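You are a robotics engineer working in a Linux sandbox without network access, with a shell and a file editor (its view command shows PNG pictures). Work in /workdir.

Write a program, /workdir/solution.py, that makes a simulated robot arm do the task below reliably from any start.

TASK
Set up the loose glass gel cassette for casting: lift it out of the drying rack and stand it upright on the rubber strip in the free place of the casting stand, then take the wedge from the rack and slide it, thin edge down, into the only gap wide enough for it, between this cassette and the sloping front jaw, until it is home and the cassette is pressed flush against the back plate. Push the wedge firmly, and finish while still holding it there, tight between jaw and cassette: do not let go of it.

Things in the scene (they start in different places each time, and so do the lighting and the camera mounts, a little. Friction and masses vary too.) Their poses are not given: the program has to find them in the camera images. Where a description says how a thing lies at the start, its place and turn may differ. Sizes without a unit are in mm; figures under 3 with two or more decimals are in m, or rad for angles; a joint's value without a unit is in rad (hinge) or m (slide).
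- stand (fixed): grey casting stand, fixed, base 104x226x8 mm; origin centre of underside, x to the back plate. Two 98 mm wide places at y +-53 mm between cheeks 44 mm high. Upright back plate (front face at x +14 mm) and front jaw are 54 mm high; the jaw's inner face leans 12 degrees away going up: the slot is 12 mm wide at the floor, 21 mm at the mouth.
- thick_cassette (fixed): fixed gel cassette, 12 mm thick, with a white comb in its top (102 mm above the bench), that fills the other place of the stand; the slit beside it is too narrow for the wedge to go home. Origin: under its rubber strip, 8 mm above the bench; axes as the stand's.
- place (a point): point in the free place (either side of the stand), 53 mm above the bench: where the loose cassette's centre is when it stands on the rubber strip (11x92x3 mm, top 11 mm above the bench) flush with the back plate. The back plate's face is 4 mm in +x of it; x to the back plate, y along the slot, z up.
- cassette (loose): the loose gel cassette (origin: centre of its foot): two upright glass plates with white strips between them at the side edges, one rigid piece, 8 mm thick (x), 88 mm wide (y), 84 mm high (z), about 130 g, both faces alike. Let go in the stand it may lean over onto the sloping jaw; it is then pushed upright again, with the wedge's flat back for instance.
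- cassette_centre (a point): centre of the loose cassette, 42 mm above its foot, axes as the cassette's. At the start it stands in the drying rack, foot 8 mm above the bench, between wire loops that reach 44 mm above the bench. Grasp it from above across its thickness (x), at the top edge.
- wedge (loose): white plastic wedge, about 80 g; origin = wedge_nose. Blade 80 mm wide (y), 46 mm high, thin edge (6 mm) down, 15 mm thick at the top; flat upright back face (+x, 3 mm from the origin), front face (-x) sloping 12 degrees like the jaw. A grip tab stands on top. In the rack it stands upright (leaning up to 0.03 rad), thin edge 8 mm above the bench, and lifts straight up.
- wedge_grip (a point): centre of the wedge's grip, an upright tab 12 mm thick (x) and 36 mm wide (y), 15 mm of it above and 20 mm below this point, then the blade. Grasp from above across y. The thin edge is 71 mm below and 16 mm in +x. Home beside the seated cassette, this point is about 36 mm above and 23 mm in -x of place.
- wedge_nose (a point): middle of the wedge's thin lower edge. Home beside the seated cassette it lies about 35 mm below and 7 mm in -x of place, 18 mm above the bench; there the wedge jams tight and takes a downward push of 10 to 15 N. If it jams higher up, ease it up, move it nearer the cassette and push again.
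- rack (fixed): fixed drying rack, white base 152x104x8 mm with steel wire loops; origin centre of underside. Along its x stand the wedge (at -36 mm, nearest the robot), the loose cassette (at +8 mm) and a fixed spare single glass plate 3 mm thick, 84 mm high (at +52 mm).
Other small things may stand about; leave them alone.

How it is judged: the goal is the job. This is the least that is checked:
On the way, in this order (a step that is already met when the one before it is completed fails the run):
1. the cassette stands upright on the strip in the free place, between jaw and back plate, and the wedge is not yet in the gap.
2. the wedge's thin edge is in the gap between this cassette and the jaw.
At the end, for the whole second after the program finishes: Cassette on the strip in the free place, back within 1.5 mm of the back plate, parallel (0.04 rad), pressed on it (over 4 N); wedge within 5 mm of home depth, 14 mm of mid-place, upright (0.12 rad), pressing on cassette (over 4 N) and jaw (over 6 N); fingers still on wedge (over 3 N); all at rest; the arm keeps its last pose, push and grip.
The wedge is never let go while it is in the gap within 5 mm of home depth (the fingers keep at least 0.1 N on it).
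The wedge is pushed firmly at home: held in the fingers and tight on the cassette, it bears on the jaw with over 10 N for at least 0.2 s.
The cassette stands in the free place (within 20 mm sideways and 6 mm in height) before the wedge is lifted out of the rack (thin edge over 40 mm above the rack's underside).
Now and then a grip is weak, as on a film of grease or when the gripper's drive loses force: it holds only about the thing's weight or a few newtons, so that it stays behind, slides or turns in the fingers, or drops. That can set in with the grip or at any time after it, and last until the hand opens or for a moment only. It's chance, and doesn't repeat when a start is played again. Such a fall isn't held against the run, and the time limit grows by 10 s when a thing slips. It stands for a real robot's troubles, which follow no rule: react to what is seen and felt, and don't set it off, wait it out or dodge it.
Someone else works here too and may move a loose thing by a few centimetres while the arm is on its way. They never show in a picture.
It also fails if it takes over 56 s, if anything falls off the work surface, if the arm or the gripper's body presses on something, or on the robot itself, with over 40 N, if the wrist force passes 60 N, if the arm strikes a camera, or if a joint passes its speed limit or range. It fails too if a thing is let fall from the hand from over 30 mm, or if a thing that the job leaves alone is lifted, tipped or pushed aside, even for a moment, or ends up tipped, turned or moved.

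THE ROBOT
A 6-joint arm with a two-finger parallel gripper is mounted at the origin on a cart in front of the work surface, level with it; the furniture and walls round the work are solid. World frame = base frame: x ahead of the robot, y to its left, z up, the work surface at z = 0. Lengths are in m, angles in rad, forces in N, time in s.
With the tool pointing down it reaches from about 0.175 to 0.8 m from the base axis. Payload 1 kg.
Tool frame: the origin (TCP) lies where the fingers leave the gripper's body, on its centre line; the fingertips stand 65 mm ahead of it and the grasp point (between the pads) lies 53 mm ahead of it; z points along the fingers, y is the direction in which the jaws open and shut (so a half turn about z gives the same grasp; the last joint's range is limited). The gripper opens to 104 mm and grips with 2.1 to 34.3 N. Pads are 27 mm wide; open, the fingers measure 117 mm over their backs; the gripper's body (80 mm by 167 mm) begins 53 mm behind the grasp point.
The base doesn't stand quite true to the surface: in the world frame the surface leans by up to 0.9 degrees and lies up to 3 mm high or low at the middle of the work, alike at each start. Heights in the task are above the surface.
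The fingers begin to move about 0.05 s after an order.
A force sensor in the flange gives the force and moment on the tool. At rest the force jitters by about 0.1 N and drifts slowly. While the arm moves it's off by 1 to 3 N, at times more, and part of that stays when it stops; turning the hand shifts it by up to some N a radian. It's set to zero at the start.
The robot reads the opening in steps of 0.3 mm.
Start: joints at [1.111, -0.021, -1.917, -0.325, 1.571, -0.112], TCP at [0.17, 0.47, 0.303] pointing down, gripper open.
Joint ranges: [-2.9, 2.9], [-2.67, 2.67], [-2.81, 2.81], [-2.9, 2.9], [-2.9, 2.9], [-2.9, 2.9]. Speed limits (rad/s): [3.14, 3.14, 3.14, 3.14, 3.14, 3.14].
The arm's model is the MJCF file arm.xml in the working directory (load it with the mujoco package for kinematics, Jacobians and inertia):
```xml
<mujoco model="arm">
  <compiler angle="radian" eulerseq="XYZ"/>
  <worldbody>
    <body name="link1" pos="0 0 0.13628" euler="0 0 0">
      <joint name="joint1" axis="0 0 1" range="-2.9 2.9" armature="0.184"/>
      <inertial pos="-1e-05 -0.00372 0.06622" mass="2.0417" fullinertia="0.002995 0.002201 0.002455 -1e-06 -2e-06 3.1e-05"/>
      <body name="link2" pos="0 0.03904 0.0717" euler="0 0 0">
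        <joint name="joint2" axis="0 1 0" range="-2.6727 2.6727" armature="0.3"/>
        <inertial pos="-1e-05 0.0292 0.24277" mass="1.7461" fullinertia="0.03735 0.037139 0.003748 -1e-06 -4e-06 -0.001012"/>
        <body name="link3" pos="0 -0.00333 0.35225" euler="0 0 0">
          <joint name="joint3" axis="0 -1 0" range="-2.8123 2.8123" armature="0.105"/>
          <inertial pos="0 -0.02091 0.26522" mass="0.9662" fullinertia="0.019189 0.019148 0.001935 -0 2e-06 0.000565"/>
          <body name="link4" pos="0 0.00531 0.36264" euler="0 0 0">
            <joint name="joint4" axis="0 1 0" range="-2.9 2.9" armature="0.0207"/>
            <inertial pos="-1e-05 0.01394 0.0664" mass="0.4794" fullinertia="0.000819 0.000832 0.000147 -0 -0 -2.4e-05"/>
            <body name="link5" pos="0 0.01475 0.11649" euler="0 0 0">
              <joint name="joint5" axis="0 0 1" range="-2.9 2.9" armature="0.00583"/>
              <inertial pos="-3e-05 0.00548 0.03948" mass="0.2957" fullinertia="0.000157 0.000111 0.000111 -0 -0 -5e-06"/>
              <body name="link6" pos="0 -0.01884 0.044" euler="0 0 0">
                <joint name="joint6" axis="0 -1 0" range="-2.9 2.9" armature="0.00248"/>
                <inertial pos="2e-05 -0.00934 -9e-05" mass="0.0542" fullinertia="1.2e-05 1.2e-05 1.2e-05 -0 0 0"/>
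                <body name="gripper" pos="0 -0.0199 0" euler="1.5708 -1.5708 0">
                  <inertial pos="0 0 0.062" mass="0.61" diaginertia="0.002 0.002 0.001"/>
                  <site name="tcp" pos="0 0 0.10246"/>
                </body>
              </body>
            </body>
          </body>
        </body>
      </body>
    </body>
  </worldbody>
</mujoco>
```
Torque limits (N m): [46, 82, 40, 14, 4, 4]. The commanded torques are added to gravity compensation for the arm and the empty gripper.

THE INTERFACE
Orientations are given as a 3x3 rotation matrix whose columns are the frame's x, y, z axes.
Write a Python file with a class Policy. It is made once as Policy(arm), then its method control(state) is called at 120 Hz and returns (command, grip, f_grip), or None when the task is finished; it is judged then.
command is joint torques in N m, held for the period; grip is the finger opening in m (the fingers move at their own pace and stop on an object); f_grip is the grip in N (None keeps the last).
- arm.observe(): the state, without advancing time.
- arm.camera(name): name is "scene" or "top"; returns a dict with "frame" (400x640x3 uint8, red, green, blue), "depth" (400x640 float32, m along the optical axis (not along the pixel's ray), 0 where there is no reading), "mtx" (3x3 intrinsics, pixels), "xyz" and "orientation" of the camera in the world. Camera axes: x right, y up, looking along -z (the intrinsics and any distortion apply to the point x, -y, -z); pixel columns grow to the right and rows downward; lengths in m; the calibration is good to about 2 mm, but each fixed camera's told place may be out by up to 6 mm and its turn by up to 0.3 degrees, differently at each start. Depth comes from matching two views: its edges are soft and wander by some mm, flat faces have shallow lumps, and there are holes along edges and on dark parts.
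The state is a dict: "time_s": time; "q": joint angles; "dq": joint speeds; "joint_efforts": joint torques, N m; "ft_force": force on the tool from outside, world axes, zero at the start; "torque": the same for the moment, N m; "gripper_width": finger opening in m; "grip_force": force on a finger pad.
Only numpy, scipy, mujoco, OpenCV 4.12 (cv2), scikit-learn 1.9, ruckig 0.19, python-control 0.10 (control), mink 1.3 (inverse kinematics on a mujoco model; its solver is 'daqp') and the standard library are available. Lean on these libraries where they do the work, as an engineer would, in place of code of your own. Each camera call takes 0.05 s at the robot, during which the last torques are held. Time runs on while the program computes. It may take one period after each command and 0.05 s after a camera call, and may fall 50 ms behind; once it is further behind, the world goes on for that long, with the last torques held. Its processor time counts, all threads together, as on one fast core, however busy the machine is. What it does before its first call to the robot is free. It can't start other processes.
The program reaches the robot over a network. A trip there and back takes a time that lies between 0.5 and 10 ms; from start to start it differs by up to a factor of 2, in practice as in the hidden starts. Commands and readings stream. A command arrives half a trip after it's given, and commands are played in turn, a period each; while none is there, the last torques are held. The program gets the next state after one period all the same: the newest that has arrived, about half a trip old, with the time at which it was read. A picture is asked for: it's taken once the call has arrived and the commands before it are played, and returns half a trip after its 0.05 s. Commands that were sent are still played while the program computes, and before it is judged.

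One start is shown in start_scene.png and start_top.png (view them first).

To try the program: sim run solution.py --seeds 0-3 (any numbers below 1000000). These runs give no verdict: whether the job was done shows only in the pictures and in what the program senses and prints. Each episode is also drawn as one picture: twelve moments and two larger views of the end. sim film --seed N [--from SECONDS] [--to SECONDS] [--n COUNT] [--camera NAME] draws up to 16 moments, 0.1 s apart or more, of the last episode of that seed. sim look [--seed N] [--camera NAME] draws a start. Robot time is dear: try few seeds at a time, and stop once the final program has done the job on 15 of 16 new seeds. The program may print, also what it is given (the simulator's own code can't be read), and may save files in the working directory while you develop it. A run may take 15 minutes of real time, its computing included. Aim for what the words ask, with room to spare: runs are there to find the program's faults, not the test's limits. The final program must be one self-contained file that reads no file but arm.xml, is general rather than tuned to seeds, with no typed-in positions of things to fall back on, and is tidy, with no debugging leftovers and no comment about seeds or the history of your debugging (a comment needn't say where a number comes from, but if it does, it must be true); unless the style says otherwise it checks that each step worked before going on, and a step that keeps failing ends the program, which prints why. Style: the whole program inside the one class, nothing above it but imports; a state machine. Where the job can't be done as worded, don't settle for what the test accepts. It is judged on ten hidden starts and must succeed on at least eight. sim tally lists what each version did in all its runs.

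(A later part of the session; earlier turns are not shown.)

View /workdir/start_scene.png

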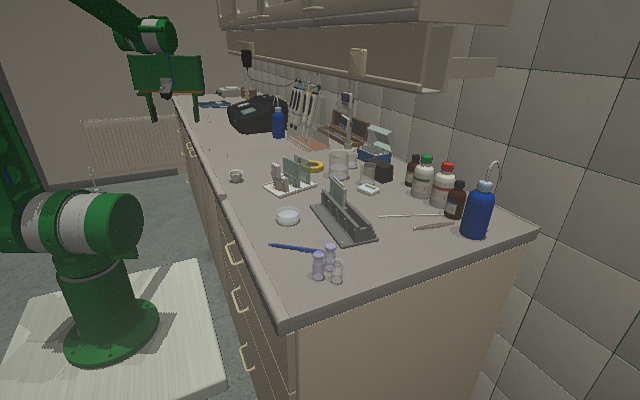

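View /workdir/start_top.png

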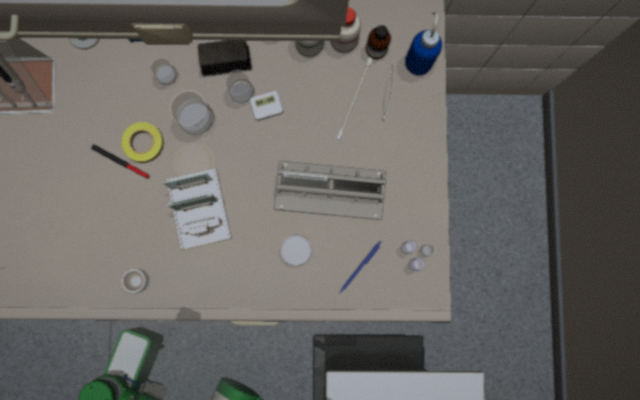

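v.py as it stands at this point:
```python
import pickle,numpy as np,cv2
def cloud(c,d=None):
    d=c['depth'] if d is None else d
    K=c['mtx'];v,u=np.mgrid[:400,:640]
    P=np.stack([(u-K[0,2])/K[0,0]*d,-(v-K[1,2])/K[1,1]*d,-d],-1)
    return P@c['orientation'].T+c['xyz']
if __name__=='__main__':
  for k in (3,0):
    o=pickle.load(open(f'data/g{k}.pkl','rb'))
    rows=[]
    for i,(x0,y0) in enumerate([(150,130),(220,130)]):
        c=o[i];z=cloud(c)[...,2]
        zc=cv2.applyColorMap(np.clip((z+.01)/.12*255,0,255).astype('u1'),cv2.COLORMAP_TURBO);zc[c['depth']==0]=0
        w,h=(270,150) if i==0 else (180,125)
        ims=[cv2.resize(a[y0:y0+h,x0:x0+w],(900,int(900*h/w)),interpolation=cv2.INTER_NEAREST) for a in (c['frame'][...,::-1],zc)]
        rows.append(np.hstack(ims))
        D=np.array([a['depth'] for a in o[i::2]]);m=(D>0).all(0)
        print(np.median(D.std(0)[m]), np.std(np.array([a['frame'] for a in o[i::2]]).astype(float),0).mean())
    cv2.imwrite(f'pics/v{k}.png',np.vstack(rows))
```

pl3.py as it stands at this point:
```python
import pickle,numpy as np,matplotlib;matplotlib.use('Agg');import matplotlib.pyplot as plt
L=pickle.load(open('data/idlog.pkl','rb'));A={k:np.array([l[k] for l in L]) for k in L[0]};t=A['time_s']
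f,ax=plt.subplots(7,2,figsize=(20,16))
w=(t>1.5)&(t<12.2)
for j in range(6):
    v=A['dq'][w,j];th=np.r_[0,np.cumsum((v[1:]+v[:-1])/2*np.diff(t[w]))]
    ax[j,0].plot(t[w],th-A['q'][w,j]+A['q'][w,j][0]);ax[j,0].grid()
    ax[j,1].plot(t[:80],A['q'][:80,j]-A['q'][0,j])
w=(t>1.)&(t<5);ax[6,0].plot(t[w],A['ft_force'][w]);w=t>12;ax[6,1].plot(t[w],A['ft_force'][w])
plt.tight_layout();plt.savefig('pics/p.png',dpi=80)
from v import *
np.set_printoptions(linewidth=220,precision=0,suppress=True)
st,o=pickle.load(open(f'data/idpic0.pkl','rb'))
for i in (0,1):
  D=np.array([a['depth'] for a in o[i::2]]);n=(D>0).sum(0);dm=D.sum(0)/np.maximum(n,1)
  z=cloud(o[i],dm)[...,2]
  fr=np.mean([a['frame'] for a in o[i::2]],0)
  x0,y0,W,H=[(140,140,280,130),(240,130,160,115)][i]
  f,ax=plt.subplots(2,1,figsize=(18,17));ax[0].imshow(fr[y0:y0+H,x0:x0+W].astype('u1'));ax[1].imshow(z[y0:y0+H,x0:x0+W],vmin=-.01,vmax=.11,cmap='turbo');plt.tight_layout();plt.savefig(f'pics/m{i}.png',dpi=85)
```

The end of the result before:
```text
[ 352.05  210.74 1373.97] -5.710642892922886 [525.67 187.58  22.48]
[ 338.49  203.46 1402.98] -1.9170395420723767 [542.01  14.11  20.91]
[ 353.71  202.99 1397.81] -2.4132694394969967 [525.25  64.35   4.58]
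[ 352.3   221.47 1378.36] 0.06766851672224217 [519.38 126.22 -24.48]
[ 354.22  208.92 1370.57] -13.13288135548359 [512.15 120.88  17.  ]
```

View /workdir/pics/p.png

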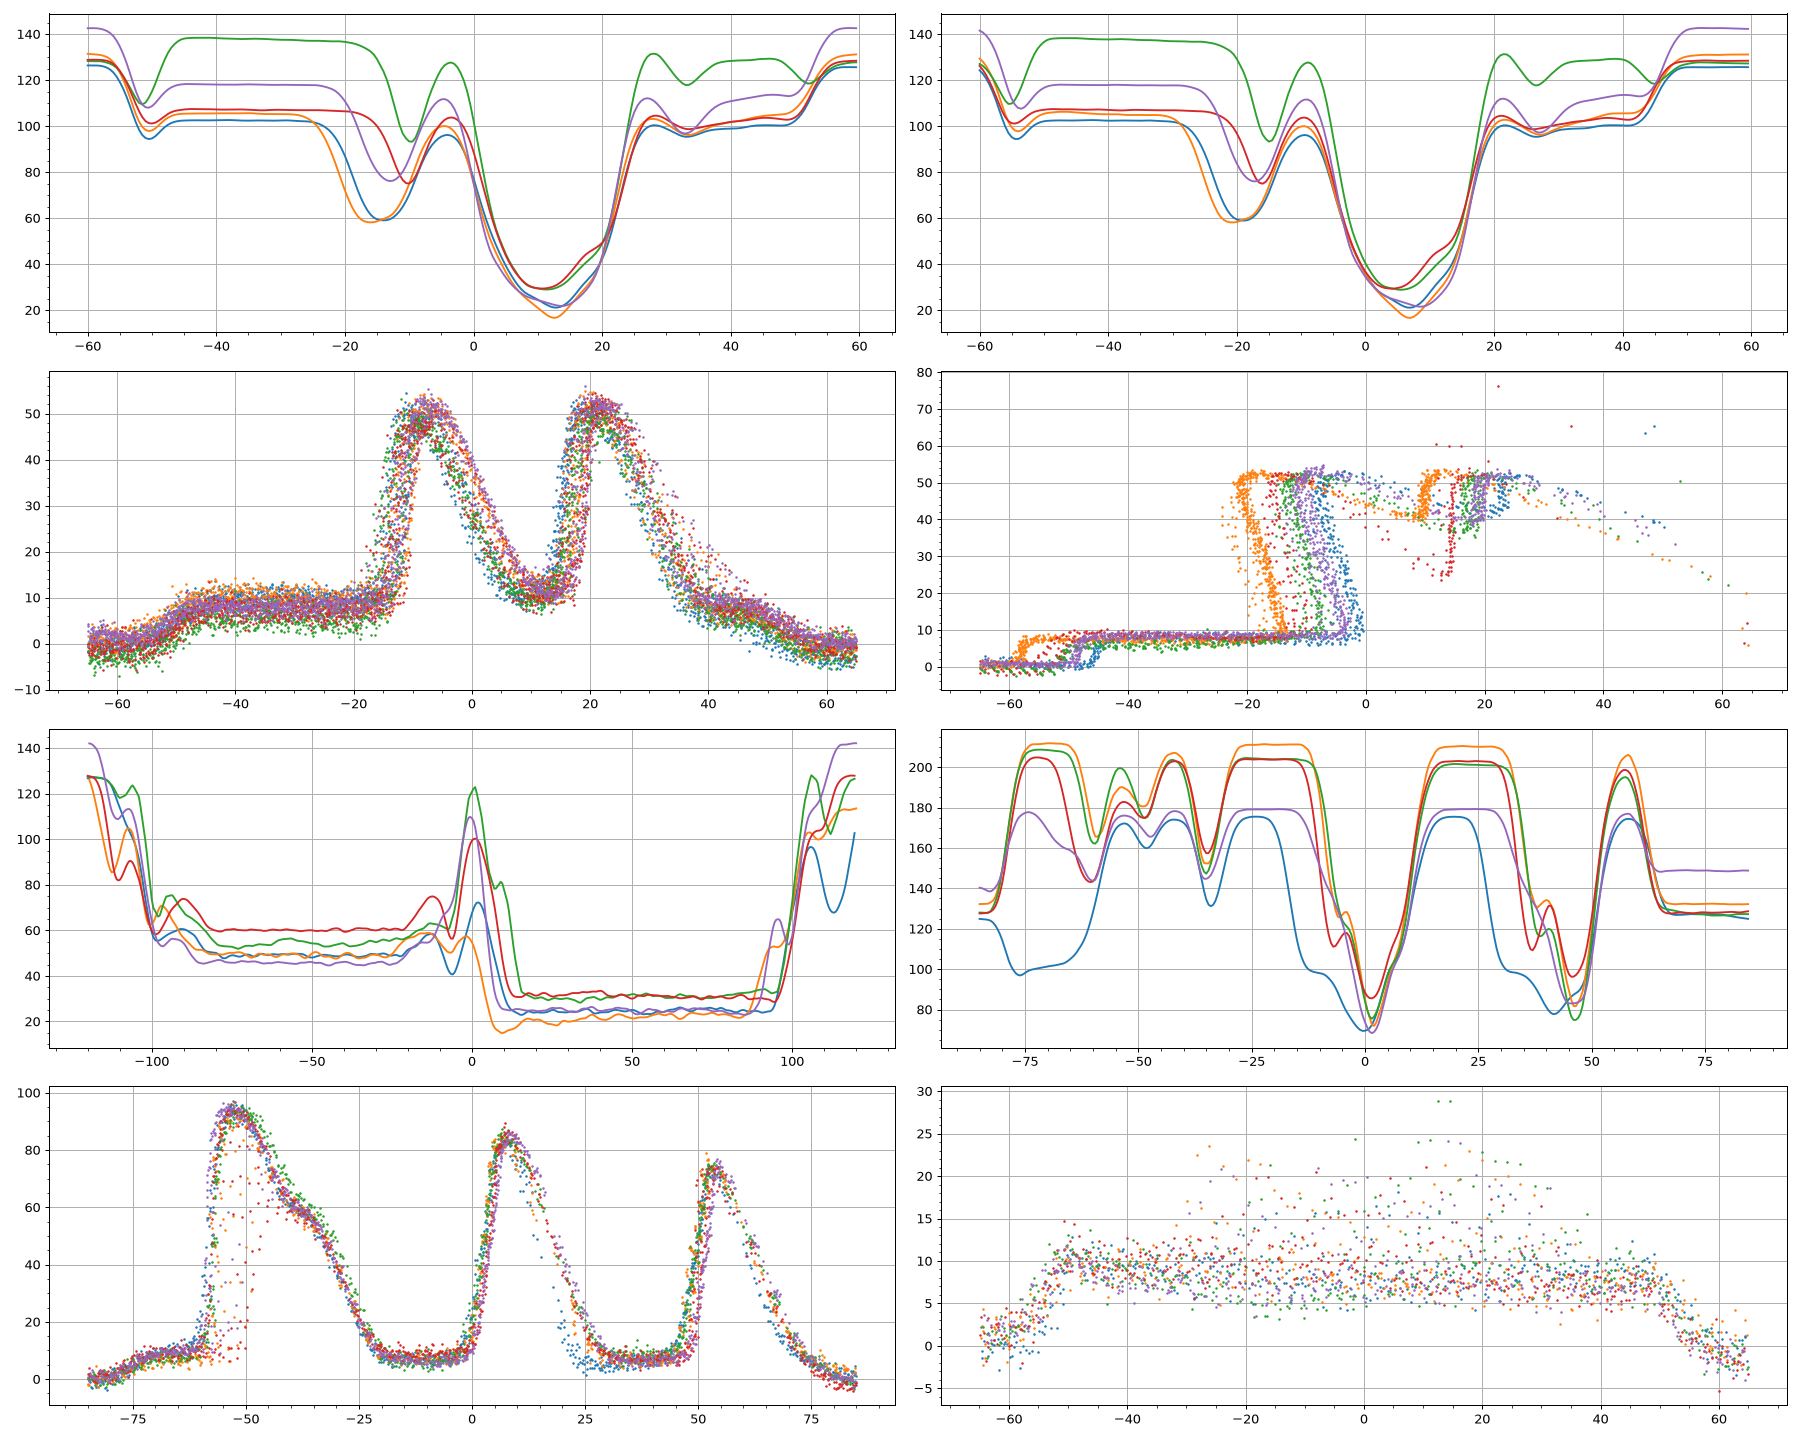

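```bash
cd /workdir; cat > solution.py <<'E'
from types import SimpleNamespace

import cv2
import mink
import mujoco
import numpy as np
import ruckig
from scipy import ndimage, optimize
from scipy.spatial.transform import Rotation


class Policy:
    """Stands the gel cassette in the casting stand and wedges it tight.

    A state machine: each state is a generator that yields once per control period and returns
    the next state. Poses are 4x4 matrices; lengths are in mm except at the robot's interface.
    A "site" (rack, stand) holds its pose in the world and both cameras' poses in its own frame.
    """

    DT = 1 / 120
    KP = np.array([400., 700., 450., 70., 22., 12.])
    KD = np.array([13., 26., 14., 2., 0.5, 0.1])
    DRY_FRICTION = np.array([0.6, 1.75, 1.1, 0.27, 0.06, 0.06])
    VISCOUS_FRICTION = np.array([1.0, 1.0, 0.9, 0.9, 0.38, 0.5])
    TORQUE_LIMIT = np.array([46., 82., 40., 14., 4., 4.])
    GRIP_FORCE = 34.
    WEDGE_PUSH = 15.
    TRIES = 4

    SLOPE = np.tan(np.radians(12))
    GRASP_POINT = 53.           # ahead of the TCP; "hand" poses are those of this point
    HAND_PLATE = -156.          # white plate on top of the gripper, along the fingers
    CARRY_HEIGHT = 116.         # of a carried part's lower edge
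    BLUR = {"top": 1.55, "scene": 0.65}     # of the depth pictures, pixels

    def __init__(self, arm):
        self.arm = arm
        self.model = mujoco.MjModel.from_xml_path("arm.xml")
        self.data = mujoco.MjData(self.model)
        self.ik = mink.Configuration(self.model)
        self.ik_task = mink.FrameTask("tcp", "site", position_cost=1., orientation_cost=1.)
        self.ik_limits = [mink.ConfigurationLimit(self.model),
                          mink.VelocityLimit(self.model, {f"joint{i}": 2.5 for i in range(1, 7)})]
        self.describe_things()

        self.force = np.zeros(3)        # smoothed wrist force and moment
        self.moment = np.zeros(3)
        self.sense(arm.observe())
        self.tare()
        self.ik.update(self.reading["q"])
        self.target = self.hand.copy()
        self.target_speed = np.zeros(6)
        self.push = np.zeros(3)         # force the hand is to exert on top of its servo
        self.braked = False
        self.opening = 104.
        self.held = None
        self.failures = {}
        self.part = self.cassette
        self.machine = self.run(self.survey)

    def control(self, state):
        self.sense(state)
        if not next(self.machine, False) is None:
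            return None
        return self.servo(), self.opening / 1000, self.GRIP_FORCE

    # ------------------------------------------------------------------ state machine

    def run(self, state):
        while state is not None:
            self.say(state.__name__)
            state = yield from state()

    def say(self, text):
        print(f"{self.reading['time_s']:5.1f} s  {text}")

    def retry(self, why, state):
        """The state to go on with after a failed step, or None if it has failed too often."""
        self.failures[why] = self.failures.get(why, 0) + 1
        if self.failures[why] >= self.TRIES:
            self.say(f"giving up: {why}")
            return None
        self.say(why)
        return state

    def survey(self):
        """Find the stand, the rack and the two loose parts."""
        yield from self.brake()
        top, scene = self.photograph("top", 4), self.photograph("scene", 4)
        heights = self.height_map(top)
        rack_score, rack = self.match(heights, self.templates["rack"])
        stand_score, stand, side = max((*self.match(heights, self.templates[s]), s) for s in (1, -1))
        self.say(f"scores {rack_score:.2f} {stand_score:.2f}")
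        if min(rack_score, stand_score) < 0.5:
            return self.retry("cannot see both the rack and the stand", self.survey)
        self.place_y = 53. * side
        middle = (np.array(rack[:2]) + stand[:2]) / 2
        benches = {view.name: self.bench(view, middle) for view in (top, scene)}
        self.rack = self.make_site(top, benches, scene, rack, self.rack_solids, self.rack_marks)
        self.stand = self.make_site(top, benches, scene, stand, self.stand_solids(side),
                                    self.stand_marks(side))
        for part in (self.cassette, self.wedge):
            part.site, part.pose = self.rack, part.racked
        for part in (self.cassette, self.wedge):
            part.pose, misfit = self.fit(top, part, part.pose, y=8)
            self.say(f"{part.name} top {self.show(part.pose)} {misfit:.2f}")
        for site in (self.rack, self.stand):
            self.register(scene, site)
        return self.approach

    def approach(self):
        """Hover over the part, then check that it is still where it was."""
        part = self.part
        self.opening = part.width + 34
        hover = self.pose(z=42) @ part.pose @ part.grasp
        yield from self.travel(part.site.pose @ hover)
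        yield from self.brake()
        self.calibrate(part.site)
        seen, misfit = self.fit(self.photograph("scene", 3), part, part.pose, x=6, y=24)
        self.say(f"{part.name} scene {self.show(seen)} {misfit:.2f}")
        return self.grasp

    def grasp(self):
        part = self.part
        goal = part.site.pose @ part.pose @ part.grasp
        yield from self.move(part.site.pose @ self.pose(z=40) @ part.pose @ part.grasp)
        self.tare()
        if not (yield from self.move(goal, 90, limit=8)):
            yield from self.rise(45)
            return self.retry(f"the fingers hit something at the {part.name}", self.approach)
        yield from self.wait(0.15)
        resting = part.site.pose @ part.pose
        before = self.hand.copy()
        yield from self.jaws(part.width - 6, 0.4)
        self.opening = 0.
        yield from self.wait(0.3)
        self.say(f"width {self.width:.1f} force {part.site.pose[:3, :3].T @ self.felt()} grip {self.reading['grip_force']:.1f}")
        if abs(self.width - part.width) > 3:
            yield from self.jaws(part.width + 34, 0.2)
            yield from self.rise(45)
            return self.retry(f"missed the {part.name}", self.approach)
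        # The pads centre and square the part; along them it stays where it stood.
        shift = (np.linalg.inv(self.hand) @ resting @ part.grasp)[:3, 3]
        self.say(f"shift {shift}")
        part.in_hand = self.pose(x=shift[0], z=shift[2]) @ np.linalg.inv(part.grasp)
        self.held = part
        return self.carry

    def carry(self):
        """Lift the part out and bring it over the free place."""
        part = self.part
        yield from self.rise(self.CARRY_HEIGHT - self.where(part.site)[2, 3], 250)
        if self.holding():
            yield from self.move(self.hand_for(part.entry[0], self.CARRY_HEIGHT), 400)
        if self.holding():
            yield from self.brake()
            self.calibrate(self.stand)
            yield from self.move(self.hand_for(*part.entry), 150, limit=12)
        if not self.holding():
            return self.retry(f"lost the {part.name}", None)
        yield from self.brake()
        part.site = self.stand
        expected = self.where(self.stand)
        if part is self.cassette:
            seen, misfit = self.fit(self.photograph("scene", 3), part, expected, x=3, y=6, z=6, roll=0.1)
        else:
            seen, misfit = self.fit(self.photograph("scene", 3), part, expected, x=6, y=3, z=6, pitch=0.1)
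        self.say(f"in hand {self.show(np.linalg.inv(expected) @ seen)} {misfit:.2f}")
        return self.seat_cassette if part is self.cassette else self.insert_wedge

    def seat_cassette(self):
        """Lower the cassette into the slot, feel for the back plate, slide down to the strip."""
        yield from self.wait(0.1)
        self.tare()
        if not (yield from self.move(self.hand_for(6, 32), 45, limit=5)):
            self.say(f"blocked {self.show(self.where(self.stand))}")
            return None
        yield from self.move(self.hand_for(17, 32), 20, limit=3)
        yield from self.wait(0.15)
        back = self.where(self.stand)[0, 3] - 10
        self.say(f"back plate {back:.1f} {self.show(self.where(self.stand))} {self.stand.pose[:3, :3].T @ self.felt()}")
        self.stand.pose = self.stand.pose @ self.pose(x=back)
        yield from self.move(self.hand_for(10, 30), 30)
        self.tare()
        yield from self.move(self.hand_for(10.5, 3), 30, limit=5)
        yield from self.wait(0.1)
        foot = self.where(self.stand)
        self.say(f"floor {self.show(foot)} {self.stand.pose[:3, :3].T @ self.felt()}")
        if abs(foot[2, 3] - 11) > 5:
            return None
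        self.stand.pose = self.stand.pose @ self.pose(z=foot[2, 3] - 11)
        yield from self.move(self.hand_for(10, 10.5), 30)
        yield from self.wait(0.15)
        self.say(f"release {self.show(self.where(self.stand))} {self.stand.pose[:3, :3].T @ self.felt()}")
        self.held = None
        self.opening = self.width
        yield from self.jaws(40, 0.5)
        yield from self.rise(50)
        return self.check_cassette

    def check_cassette(self):
        yield from self.brake()
        part = self.cassette
        part.pose = self.pose(10, self.place_y, 11)
        seen, misfit = self.fit(self.photograph("scene", 3), part, part.pose, y=5, z=5, pitch=0.3)
        self.say(f"seated {self.show(np.linalg.inv(part.pose) @ seen)} {misfit:.2f}")
        self.part = self.wedge
        return self.approach

    def insert_wedge(self):
        """Sweep the cassette upright with the wedge's back, then slide down along it."""
        yield from self.wait(0.1)
        self.tare()
        yield from self.move(self.hand_for(0, 61), 45, limit=5)
        self.say(f"swept {self.show(self.where(self.stand))} {self.stand.pose[:3, :3].T @ self.felt()}")
        if not (yield from self.move(self.hand_for(1, 44), 35, limit=5)):
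            self.say(f"blocked {self.show(self.where(self.stand))}")
            return None
        yield from self.move(self.hand_for(9, 44), 20, limit=3)
        yield from self.wait(0.15)
        face = self.where(self.stand)[0, 3]
        self.say(f"face {self.show(self.where(self.stand))} {self.stand.pose[:3, :3].T @ self.felt()}")
        yield from self.move(self.hand_for(face + 0.5, 42), 30)
        self.tare()
        yield from self.move(self.hand_for(face + 0.5, 10), 30, limit=6)
        self.say(f"down {self.show(self.where(self.stand))} {self.stand.pose[:3, :3].T @ self.felt()}")
        return self.press_wedge

    def press_wedge(self):
        down = -self.stand.pose[:3, 2]
        effort = 0.
        for i in range(240):
            felt = -down @ self.felt()
            effort = np.clip(effort + 4 * (self.WEDGE_PUSH - felt) * self.DT, 0, self.WEDGE_PUSH + 8)
            self.push = effort * down
            self.target = self.between(self.target, self.hand, self.DT / 0.3)
            yield
            if i % 40 == 39:
                self.say(f"press {effort:.1f} {self.show(self.where(self.stand))} {self.stand.pose[:3, :3].T @ self.felt()}")
        return None

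    def show(self, pose):
        return f"{np.round(pose[:3, 3], 1)} {np.round(Rotation.from_matrix(pose[:3, :3]).as_rotvec(), 3)}"

    # ------------------------------------------------------------------ motion

    def sense(self, state):
        self.reading = state
        self.width = state["gripper_width"] * 1000
        self.force += 0.2 * (state["ft_force"] - self.force)
        self.moment += 0.2 * (state["torque"] - self.moment)
        self.data.qpos[:] = state["q"]
        mujoco.mj_forward(self.model, self.data)
        tcp = np.eye(4)
        tcp[:3, :3] = self.data.site_xmat[0].reshape(3, 3)
        tcp[:3, 3] = self.data.site_xpos[0] * 1000
        self.hand = tcp @ self.pose(z=self.GRASP_POINT)

    def servo(self):
        """Joint torques: PD on the target, plus inertia, friction, payload and push."""
        q, dq = self.reading["q"], self.reading["dq"]
        jacobian = np.zeros((3, 6))
        mujoco.mj_jac(self.model, self.data, jacobian, None, self.hand[:3, 3] / 1000, self.model.nbody - 1)
        torque = jacobian.T @ (self.push + [0, 0, self.held.weight if self.held else 0])
        if self.braked:
            return torque

        tcp = self.target @ self.pose(z=-self.GRASP_POINT)
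        tcp[:3, 3] /= 1000
        self.ik_task.set_target(mink.SE3.from_matrix(tcp))
        error = self.ik.q - q
        speed = mink.solve_ik(self.ik, [self.ik_task], self.DT, "daqp", limits=self.ik_limits)
        self.ik.integrate_inplace(speed, self.DT)
        inertial = np.zeros(6)
        mujoco.mj_mulM(self.model, self.data, inertial, np.clip((speed - self.target_speed) / self.DT, -8, 8))
        self.target_speed = speed
        torque += inertial + self.KP * error + self.KD * (speed - dq) + self.VISCOUS_FRICTION * speed
        if not self.push.any():
            torque += 0.85 * self.DRY_FRICTION * np.tanh((speed + 15 * error) / 0.02)
        return np.clip(torque, -self.TORQUE_LIMIT, self.TORQUE_LIMIT)

    def tare(self):
        self.force_zero, self.moment_zero = self.force.copy(), self.moment.copy()

    def felt(self):
        return self.force - self.force_zero

    def holding(self):
        return abs(self.width - self.held.width) < 4

    def wait(self, seconds):
        for _ in range(round(seconds / self.DT)):
            yield

    def brake(self):
        """Come to rest and leave the arm to its joints' friction, ready for a long pause."""
        yield from self.wait(0.1)
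        for _ in range(60):
            if np.abs(self.reading["dq"]).max() < 0.01:
                break
            yield
        self.braked = True
        yield from self.wait(0.025)
        self.braked = False

    def jaws(self, opening, seconds):
        for self.opening in np.linspace(self.opening, opening, round(seconds / self.DT)):
            yield

    def move(self, goal, speed=150., limit=None):
        """Straight move of the hand. False if the force passed the limit or the part was lost."""
        start = self.target.copy()
        turn = Rotation.from_matrix(start[:3, :3].T @ goal[:3, :3]).magnitude()
        length = max(np.linalg.norm(goal[:3, 3] - start[:3, 3]), turn * speed / 1.5, 0.01)
        plan, path = ruckig.InputParameter(1), ruckig.Trajectory(1)
        plan.target_position, plan.max_velocity = [length], [speed]
        plan.max_acceleration, plan.max_jerk = [min(6 * speed, 1200)], [min(60 * speed, 8000)]
        ruckig.Ruckig(1).calculate(plan, path)
        for t in np.arange(self.DT, path.duration + self.DT, self.DT):
            self.target = self.between(start, goal, path.at_time(min(t, path.duration))[0][0] / length)
            yield
            if limit and np.linalg.norm(self.felt()) > limit:
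                return False
        return True

    def rise(self, height, speed=150.):
        goal = self.target.copy()
        goal[:3, 3] += height * self.stand.pose[:3, 2]
        yield from self.move(goal, speed)

    def travel(self, goal):
        """Move the empty hand to a goal, keeping the fingers above everything on the way."""
        safe = self.CARRY_HEIGHT + 12
        if self.target[2, 3] < safe - 5:
            yield from self.rise(safe - self.target[2, 3])
        above = goal.copy()
        above[2, 3] = max(goal[2, 3], safe)
        yield from self.move(above, 400)
        yield from self.move(goal)

    def where(self, site):
        """Pose of the held part in a site's frame."""
        return np.linalg.inv(site.pose) @ self.hand @ self.held.in_hand

    def hand_for(self, x, z):
        """Hand pose that holds the part upright in the free place's middle plane."""
        return self.stand.pose @ self.pose(x, self.place_y, z) @ np.linalg.inv(self.held.in_hand)

    # ------------------------------------------------------------------ geometry

    @staticmethod
    def pose(x=0., y=0., z=0., roll=0., pitch=0., yaw=0.):
        pose = np.eye(4)
        pose[:3, 3] = x, y, z
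        if roll or pitch or yaw:
            pose[:3, :3] = Rotation.from_euler("xyz", [roll, pitch, yaw]).as_matrix()
        return pose

    @staticmethod
    def between(start, goal, share):
        pose = start + share * (goal - start)
        turn = Rotation.from_matrix(start[:3, :3].T @ goal[:3, :3]).as_rotvec()
        pose[:3, :3] = start[:3, :3] @ Rotation.from_rotvec(share * turn).as_matrix()
        return pose

    @staticmethod
    def apply(pose, points):
        return points @ pose[:3, :3].T + pose[:3, 3]

    @staticmethod
    def block(x0, x1, y0, y1, z0, z1, lean0=0., lean1=0.):
        """Six planes (inside: plane . [p, 1] <= 0); the x faces may lean by dx/dz from z0."""
        return np.array([[-1, 0, lean0, x0 - lean0 * z0], [1, 0, -lean1, lean1 * z0 - x1],
                         [0, -1, 0, y0], [0, 1, 0, -y1], [0, 0, -1, z0], [0, 0, 1, -z1]], float)

    @staticmethod
    def corners(x0, x1, y0, y1, z0, z1):
        return np.array([[x, y, z] for x in (x0, x1) for y in (y0, y1) for z in (z0, z1)], float)

    @staticmethod
    def edge(start, end, bright):
        """Pairs of points along an edge: one on its bright side, one on its dark side."""
        line = np.linspace(start, end, 16)
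        return np.stack([line + bright, line - bright], axis=1)

    def outline(self, x, y, z, corner):
        """Marks for a bright rectangle with these half sizes."""
        return np.concatenate(
            [self.edge([s * x, corner - y, z], [s * x, y - corner, z], [-2 * s, 0, 0]) for s in (1, -1)] +
            [self.edge([corner - x, s * y, z], [x - corner, s * y, z], [0, -2 * s, 0]) for s in (1, -1)])

    def stand_solids(self, side):
        block, y = self.block, -53 * side
        return np.array(
            [block(-53, 51, -113, 113, 0, 8), block(14, 23, -110, 110, 8, 54),
             block(-8, 2, -110, 110, 8, 54, -self.SLOPE, -self.SLOPE), block(3, 14, -99, 99, 8, 11),
             block(2, 14, y - 44, y + 44, 8, 95), block(7, 9, y - 38, y + 38, 95, 102)] +
            [block(-6, 14, c - 4, c + 4, 8, 44) for c in (-106, 0, 106)])

    def stand_marks(self, side):
        """Marks for the four bright screws in the base and the dark mouth of the free place."""
        angles = np.linspace(0, 2 * np.pi, 16, endpoint=False)
        ring = np.c_[np.cos(angles), np.sin(angles), 0 * angles]
        screws = [np.stack([2 * ring, 6 * ring], axis=1) + [x, y, 8] for x in (-46, 42) for y in (-98, 98)]
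        mouth = [self.edge([x, 20 * side, 54], [x, 90 * side, 54], [s, 0, 0]) for x, s in ((-6.5, -2), (14.5, 2))]
        return np.concatenate(screws + mouth)

    def describe_things(self):
        block = self.block
        self.cassette = SimpleNamespace(
            name="cassette", solids=np.array([block(-4, 4, -44, 44, 0, 84)]),
            corners=self.corners(-4, 4, -44, 44, 0, 84), width=8., weight=1.3,
            racked=self.pose(8, 0, 8), grasp=self.pose(z=66, roll=np.pi, yaw=np.pi / 2), entry=(3.5, 64))
        self.wedge = SimpleNamespace(
            name="wedge", solids=np.array([block(-3, 3, -40, 40, 0, 46, -self.SLOPE), block(-22, 3, -18, 18, 44, 51),
                                           block(-22, -10, -18, 18, 51, 86)]),
            corners=self.corners(-22, 3, -40, 40, 0, 86), width=36., weight=0.8,
            racked=self.pose(-36, 0, 8), grasp=self.pose(-16, 0, 65, roll=np.pi), entry=(-29, 63))
        self.rack_solids = np.array(
            [block(-76, 76, -52, 52, 0, 8), block(50.5, 53.5, -44, 44, 8, 92)] +
            [block(x - 1, x + 1, -30, 30, 42, 44) for x in (-48, -30, 2, 14, 48, 56)])
        self.rack_marks = self.outline(75, 52, 9, 6)
        self.hand_marks = self.outline(20, 80, self.HAND_PLATE, 8)
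        full_rack = np.concatenate([self.rack_solids] + [self.placed(p.solids, p.racked)
                                                         for p in (self.cassette, self.wedge)])
        self.templates = {"rack": self.draw_templates(full_rack, 32),
                          1: self.draw_templates(self.stand_solids(1), 42),
                          -1: self.draw_templates(self.stand_solids(-1), 42)}

    @staticmethod
    def placed(solids, pose):
        return solids @ np.linalg.inv(pose)

    @staticmethod
    def cast(solids, origin, rays, depth):
        """Depth at which each ray (3 x n) meets a solid, if nearer than the depth given."""
        for planes in solids.astype(np.float32):
            slope = planes[:, :3] @ rays
            meet = -(planes @ np.append(origin, 1)).astype(np.float32)[:, None] / (slope + 1e-12)
            enter = np.where(slope < 0, meet, 0).max(axis=0)
            leave = np.where(slope < 0, np.inf, meet).min(axis=0)
            depth = np.where((enter < leave) & (enter < depth), enter, depth)
        return depth

    # ------------------------------------------------------------------ vision

    CELL = 3.
    MAP_ORIGIN = np.array([150., -750.])
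    MAP_SHAPE = (230, 500)

    def photograph(self, name, count):
        """Average of several pictures. The arm must be braked."""
        shots = [self.arm.camera(name) for _ in range(count)]
        self.sense(self.arm.observe())
        valid = sum((shot["depth"] > 0).astype(np.float32) for shot in shots)
        depth = 1000 * sum(shot["depth"] for shot in shots) / np.maximum(valid, 1)
        told = np.eye(4)
        told[:3, :3], told[:3, 3] = shots[0]["orientation"], 1000 * shots[0]["xyz"]
        grey = sum(cv2.cvtColor(shot["frame"], cv2.COLOR_RGB2GRAY).astype(np.float32) for shot in shots) / count
        return SimpleNamespace(name=name, depth=depth * (valid >= count / 2), grey=grey,
                               mtx=shots[0]["mtx"], told=told)

    def project(self, view, eye, points):
        """Picture rows and columns of points given in the frame in which the camera stands at eye."""
        x, y, z = ((points - eye[:3, 3]) @ eye[:3, :3]).T
        return np.array([view.mtx[1, 2] + view.mtx[1, 1] * y / z, view.mtx[0, 2] - view.mtx[0, 0] * x / z])

    def rays(self, view, eye, rows, columns):
        return eye[:3, :3] @ np.array([(columns.ravel() - view.mtx[0, 2]) / view.mtx[0, 0],
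                                       (view.mtx[1, 2] - rows.ravel()) / view.mtx[1, 1], -np.ones(rows.size)])

    def cloud(self, view, eye, step=1):
        rows, columns = step * np.array(np.nonzero(view.depth[::step, ::step]))
        return (self.rays(view, eye, rows, columns) * view.depth[rows, columns]).T + eye[:3, 3]

    def height_map(self, view):
        points = self.cloud(view, view.told)
        cells = np.round((points[:, :2] - self.MAP_ORIGIN) / self.CELL).astype(int)
        keep = ((cells >= 0) & (cells < self.MAP_SHAPE)).all(axis=1)
        heights = np.full(self.MAP_SHAPE, -15, np.float32)
        np.maximum.at(heights, tuple(cells[keep].T), np.minimum(points[keep, 2], 120).astype(np.float32))
        return cv2.GaussianBlur(heights, (0, 0), 1)

    def draw_templates(self, solids, radius):
        """Height maps of a fixture at every turn that leaves its front towards the robot."""
        far = 1e5
        grid = self.CELL * np.mgrid[-radius:radius + 1, -radius:radius + 1].reshape(2, -1)
        rays = np.vstack([grid / far, -np.ones(grid.shape[1])]).astype(np.float32)
        templates = []
        for yaw in np.radians(np.arange(-60, 61, 4)):
            depth = self.cast(self.placed(solids, self.pose(yaw=yaw)), [0, 0, far], rays, np.float32(far))
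            heights = cv2.GaussianBlur((far - depth).reshape(2 * radius + 1, -1), (0, 0), 1.3)
            templates.append((yaw, heights))
        return templates

    def match(self, heights, templates):
        """Best correlation of any template with the height map, and its x, y, yaw."""
        found = []
        for yaw, template in templates:
            _, score, _, (column, row) = cv2.minMaxLoc(cv2.matchTemplate(heights, template, cv2.TM_CCOEFF_NORMED))
            x, y = self.MAP_ORIGIN + self.CELL * (np.array([row, column]) + len(template) // 2)
            found.append((score, (x, y, yaw)))
        return max(found)

    def bench(self, view, middle):
        """The world's axes laid onto the bench as this camera sees it around the work."""
        points = self.cloud(view, view.told, 3)
        points = points[(np.linalg.norm(points[:, :2] - middle, axis=1) < 300) & (abs(points[:, 2]) < 30)]
        basis, plane = np.c_[points[:, :2], np.ones(len(points))], [0, 0, np.median(points[:, 2])]
        for band in (8, 5, 3, 3):
            near = abs(basis @ plane - points[:, 2]) < band
            plane = np.linalg.lstsq(basis[near], points[near, 2], rcond=None)[0]
        return np.array([0, 0, plane[2], plane[1], -plane[0]])

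    def make_site(self, top, benches, scene, rough, solids, marks):
        """Sharpen a fixture's rough pose on the top camera's colour picture."""
        eyes = {view.name: np.linalg.inv(self.pose(*benches[view.name])) @ view.told for view in (top, scene)}
        rough = self.pose(*rough[:2], yaw=rough[2])
        found, contrast = self.align(top, eyes["top"], marks, rough, x=6, y=8, yaw=0.06)
        self.say(f"site {self.show(found)} from rough {self.show(np.linalg.inv(rough) @ found)} contrast {contrast:.1f}")
        return SimpleNamespace(pose=self.pose(*(benches["top"] + benches["scene"]) / 2) @ found, solids=solids,
                               eyes={name: np.linalg.inv(found) @ eye for name, eye in eyes.items()})

    def search(self, cost, guess, ranges, steps, tolerance):
        """Pose of least cost near a guess: a grid over the ranges given, then a simplex."""
        def moved(values):
            return guess @ self.pose(**dict(zip(ranges, values * steps)))

        counts = np.round(np.array(list(ranges.values())) / steps)
        start = optimize.brute(lambda v: cost(moved(v)), [slice(-n, n + 1) for n in counts], finish=None)
        best = optimize.minimize(lambda v: cost(moved(v)), start, method="Nelder-Mead", options={
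            "initial_simplex": start + np.vstack([np.eye(len(steps)), -0.5 * np.ones(len(steps))]) / 2,
            "xatol": tolerance, "fatol": np.inf, "maxfev": 120})
        return moved(best.x), best.fun

    def align(self, view, eye, marks, guess, **ranges):
        """Pose near the guess at which the marks show the most contrast."""
        def cost(pose):
            pixels = self.project(view, eye, self.apply(pose, marks.reshape(-1, 3)))
            bright, dark = ndimage.map_coordinates(view.grey, pixels, order=1).reshape(-1, 2).T
            return -np.mean(bright - dark)

        steps = np.array([0.02 if axis == "yaw" else 2. for axis in ranges])
        pose, least = self.search(cost, guess, ranges, steps, 0.05)
        return pose, -least

    def calibrate(self, site):
        """Tie a site to the robot by finding the hand's white plate in the top picture."""
        top = self.photograph("top", 2)
        eye = site.eyes["top"]
        hand = np.linalg.inv(site.pose) @ self.hand
        points = self.apply(np.linalg.inv(hand), self.cloud(top, eye, 2)) - [0, 0, self.HAND_PLATE]
        on_plate = (abs(points) < [14, 70, 22]).all(axis=1) & (abs(points[:, 1]) > 45)
        if on_plate.sum() < 20:
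            return
        seen = hand @ self.pose(z=np.median(points[on_plate, 2]))
        seen, contrast = self.align(top, eye, self.hand_marks, seen, x=14, y=14)
        self.say(f"calibrate {np.round(hand[:3, 3] - seen[:3, 3], 1)} contrast {contrast:.1f}")
        if contrast > 10:
            site.pose = site.pose @ self.pose(*(hand[:3, 3] - seen[:3, 3]))

    def surroundings(self, site, without=None):
        """Solids of a site, with the parts that stand in it and the fingers, in its frame."""
        hand = np.linalg.inv(site.pose) @ self.hand
        half = self.width / 2
        fingers = np.array([self.block(-13, 13, y, y + 8, -53, 12) for y in (half, -half - 8)])
        parts = [self.placed(part.solids, part.pose) for part in (self.cassette, self.wedge)
                 if part.site is site and part is not without]
        return np.concatenate([site.solids, self.placed(fingers, hand)] + parts)

    def depth_cost(self, view, eye, corners, fixed, solids):
        """Function that tells how badly solids at a pose explain the depth around some corners."""
        pixels = self.project(view, eye, corners)
        low = np.clip(pixels.min(axis=1).astype(int) - 3, 0, np.array(view.depth.shape) - 8)
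        high = np.clip(pixels.max(axis=1).astype(int) + 5, low + 8, view.depth.shape)
        rows, columns = np.mgrid[low[0]:high[0], low[1]:high[1]]
        rays = self.rays(view, eye, rows, columns).astype(np.float32)
        origin = eye[:3, 3]
        far = np.float32(((origin - corners) @ eye[:3, 2]).max() + 30)
        behind = self.cast(fixed, origin, rays, np.float32(origin[2]) / np.maximum(-rays[2], 0.2))
        seen = np.minimum(view.depth[rows, columns], far)

        def cost(pose):
            depth = self.cast(self.placed(solids, pose), origin, rays, behind).reshape(rows.shape)
            error = np.minimum(cv2.GaussianBlur(depth, (0, 0), self.BLUR[view.name]), far) - seen
            return np.log1p((error[seen > 0] / 8) ** 2).sum()

        return cost

    def register(self, scene, site):
        """Shift the scene camera's pose so that it agrees with the top camera on a site."""
        size = -site.solids[0, [1, 3], 3]
        corners = self.corners(-size[0], size[0], -size[1], size[1], 0, 95)
        cost = self.depth_cost(scene, site.eyes["scene"], corners, site.solids[:0], self.surroundings(site))
        shift, _ = self.search(cost, np.eye(4), dict(x=12, y=12), np.array([6., 6.]), 0.1)
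        shift, _ = self.search(cost, shift, dict(x=0, y=0, z=0), np.array([3., 3., 3.]), 0.1)
        self.say(f"register {self.show(shift)}")
        site.eyes["scene"] = np.linalg.inv(shift) @ site.eyes["scene"]

    def fit(self, view, part, guess, **ranges):
        """The part's pose near a guess, and the share of misfit left (0 perfect, 1 not there)."""
        margin = max([6] + [size for size in ranges.values()])
        corners = np.concatenate([self.apply(guess, part.corners + s * np.array([6, margin, 4])) for s in (1, -1)])
        cost = self.depth_cost(view, part.site.eyes[view.name], corners, self.surroundings(part.site, part), part.solids)
        steps = np.array([6. if axis in "xyz" else 0.1 for axis in ranges])
        pose, least = self.search(cost, guess, ranges, steps, 0.05)
        return pose, least / cost(self.pose(z=-1000))
E
cat > devtail.py <<'E'

_P=Policy
class Policy(_P):
    def __init__(s,arm):
        import time
        np.set_printoptions(precision=2,suppress=True,linewidth=200)
        s.log=[];s.views=[];s.msgs=[];super().__init__(arm)
    def say(s,t): s.msgs.append((s.reading['time_s'],t));super().say(t)
    def photograph(s,n,c):
        v=super().photograph(n,c)
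        if not s.views: s.key='%.1f'%v.told[0,3]+'_%.1f'%v.told[1,3];print('key',s.key)
        s.views.append(dict(v.__dict__,grey=v.grey.astype('f2'),t=s.reading['time_s'],hand=s.hand.copy(),width=s.width,snap=s.snap()));return v
    def snap(s):
        import copy
        return copy.deepcopy({k:getattr(s,k,None) for k in('rack','stand','cassette','wedge','place_y','part','held')})
    def control(s,st):
        import pickle
        try: r=super().control(st)
        except Exception:
            import traceback;traceback.print_exc();r=None
        s.log.append(dict(st,hand=s.hand.copy(),target=s.target.copy(),qd=s.ik.q.copy(),felt=s.felt(),opening=s.opening,tau=np.zeros(6) if r is None else r[0]))
        if r is None or (st['time_s']>54 and not getattr(s,'saved',0)):
            s.saved=1;pickle.dump(dict(log={k:np.array([l[k] for l in s.log]) for k in s.log[0]},views=s.views[:30],msgs=s.msgs,snap=s.snap()),open('runs/%s.pkl'%s.key,'wb'))
        return r
E
mkdir -p runs; cat > off.py <<'E'
import pickle,numpy as np,time
from solution import Policy
np.set_printoptions(precision=2,suppress=True,linewidth=200)
class Arm:
    def __init__(s,o): s.o=o;s.i={'top':0,'scene':0}
    def observe(s): return dict(time_s=0,q=np.array([1.113,-0.019,-1.920,-0.320,1.571,-0.112]),dq=np.zeros(6),ft_force=np.zeros(3),torque=np.zeros(3),gripper_width=.104,grip_force=0)
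    def camera(s,n): s.i[n]+=1;return s.o[(n=='scene')::2][(s.i[n]-1)%4]
sets=[pickle.load(open(f'data/g{k}.pkl','rb')) for k in range(4)]+[pickle.load(open('data/idpic0.pkl','rb'))[1]]
for o in sets:
    a=Arm(o);p=Policy(a);t=time.process_time()
    for _ in p.survey():pass
    print('cpu',time.process_time()-t,p.place_y)
    for part in(p.cassette,p.wedge):
        t=time.process_time();s,m=p.fit(p.photograph('scene',3),part,part.pose,x=6,y=24);print(p.show(s),m,time.process_time()-t)
t=time.process_time()
for i in range(200):p.sense(a.observe());p.servo();p.between(p.hand,p.target,.3)
print((time.process_time()-t)/200)
E
OMP_NUM_THREADS=1 OPENBLAS_NUM_THREADS=1 python off.py
```

```text
  0.0 s  scores 0.96 0.94
  0.0 s  site [507.6 440.    0. ] [ 0.    0.   -0.23] from rough [ 0.8 -0.9  0. ] [ 0.    0.   -0.02] contrast 27.0
  0.0 s  site [527.5 187.9   0. ] [0.   0.   0.22] from rough [-0.8 -0.9  0. ] [0.   0.   0.01] contrast 29.3
  0.0 s  cassette top [ 8.  -0.4  8. ] [0. 0. 0.] 0.37
  0.0 s  wedge top [-36.   -1.5   8. ] [0. 0. 0.] 0.21
  0.0 s  register [ 7.6 -7.3  0.3] [0. 0. 0.]
  0.0 s  register [ 5.6 -8.4 -0. ] [0. 0. 0.]
cpu 0.35095181 53.0
[8.2 1.2 8. ] [0. 0. 0.] 0.1558732902013912 0.00855214999999998
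[-37.8   1.9   8. ] [0. 0. 0.] 0.22682161394190187 0.009836319999999898
  0.0 s  scores 0.93 0.94
  0.0 s  site [487.3 329.2   0. ] [ 0.    0.   -0.08] from rough [-1.2 -4.   0. ] [0.   0.   0.06] contrast 45.7
  0.0 s  site [543.7  14.6   0. ] [0.   0.   0.21] from rough [-0.  -3.5  0. ] [ 0.  0. -0.] contrast 31.5
  0.0 s  cassette top [ 8.  -3.5  8. ] [0. 0. 0.] 0.26
  0.0 s  wedge top [-36.    6.8   8. ] [0. 0. 0.] 0.18
  0.0 s  register [-8.3  0.5 -0. ] [0. 0. 0.]
  0.0 s  register [-7.   4.3  0. ] [0. 0. 0.]
cpu 0.3552434099999999 -53.0
[ 8.3 -2.8  8. ] [0. 0. 0.] 0.18675872988090286 0.007573569999999918
[-37.    9.7   8. ] [0. 0. 0.] 0.30208255660147415 0.011233360000000081
  0.0 s  scores 0.96 0.92
  0.0 s  site [522.4 390.8   0. ] [ 0.    0.   -0.13] from rough [0.3 0.9 0. ] [0.   0.   0.01] contrast 43.9
  0.0 s  site [527.1  64.3   0. ] [0.   0.   0.04] from rough [-0.9  1.3  0. ] [0.   0.   0.04] contrast 33.6
  0.0 s  cassette top [ 8.  -3.8  8. ] [0. 0. 0.] 0.24
  0.0 s  wedge top [-36.   -1.8   8. ] [0. 0. 0.] 0.15
  0.0 s  register [-2.2  5.8 -0.3] [0. 0. 0.]
  0.0 s  register [ 0.3  6.8 -0.4] [0. 0. 0.]
cpu 0.3398171700000001 53.0
[ 8.7 -3.5  8. ] [0. 0. 0.] 0.16623540812414242 0.0076005599999999784
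[-36.2  -1.9   8. ] [0. 0. 0.] 0.17899170497756756 0.010756999999999906
  0.0 s  scores 0.96 0.94
  0.0 s  site [440.6 448.8   0. ] [0.   0.   0.21] from rough [-1.3 -4.1  0. ] [0. 0. 0.] contrast 45.7
  0.0 s  site [521.2 125.8   0. ] [ 0.    0.   -0.24] from rough [-0.7 -0.4  0. ] [0.   0.   0.03] contrast 36.2
  0.0 s  cassette top [8.  0.2 8. ] [0. 0. 0.] 0.20
  0.0 s  wedge top [-36.    5.9   8. ] [0. 0. 0.] 0.14
  0.0 s  register [-3.6  0.3  0.5] [0. 0. 0.]
  0.0 s  register [-2.1 -2.2 -0. ] [0. 0. 0.]
cpu 0.3250209100000001 53.0
[8.6 1.1 8. ] [0. 0. 0.] 0.1449237894840104 0.007927889999999937
[-37.3   6.4   8. ] [0. 0. 0.] 0.17039164911907845 0.010471290000000355
  0.0 s  scores 0.95 0.95
  0.0 s  site [480.5 442.6   0. ] [0.   0.   0.07] from rough [-2.5 -1.4  0. ] [0.   0.   0.07] contrast 21.7
  0.0 s  site [513.9 121.1   0. ] [0.   0.   0.17] from rough [-2.4 -1.6  0. ] [0.   0.   0.03] contrast 37.9
  0.0 s  cassette top [ 8.  -5.8  8. ] [0. 0. 0.] 0.20
  0.0 s  wedge top [-36.    3.9   8. ] [0. 0. 0.] 0.18
  0.0 s  register [-0.9  0.1  0.2] [0. 0. 0.]
  0.0 s  register [ 2.8  1.  -0.5] [0. 0. 0.]
cpu 0.33568520000000035 -53.0
[ 8.4 -4.9  8. ] [0. 0. 0.] 0.14189636286626262 0.00808225000000018
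[-36.2   3.8   8. ] [0. 0. 0.] 0.17584710642305731 0.010297609999999846
0.0001903243499999996
```

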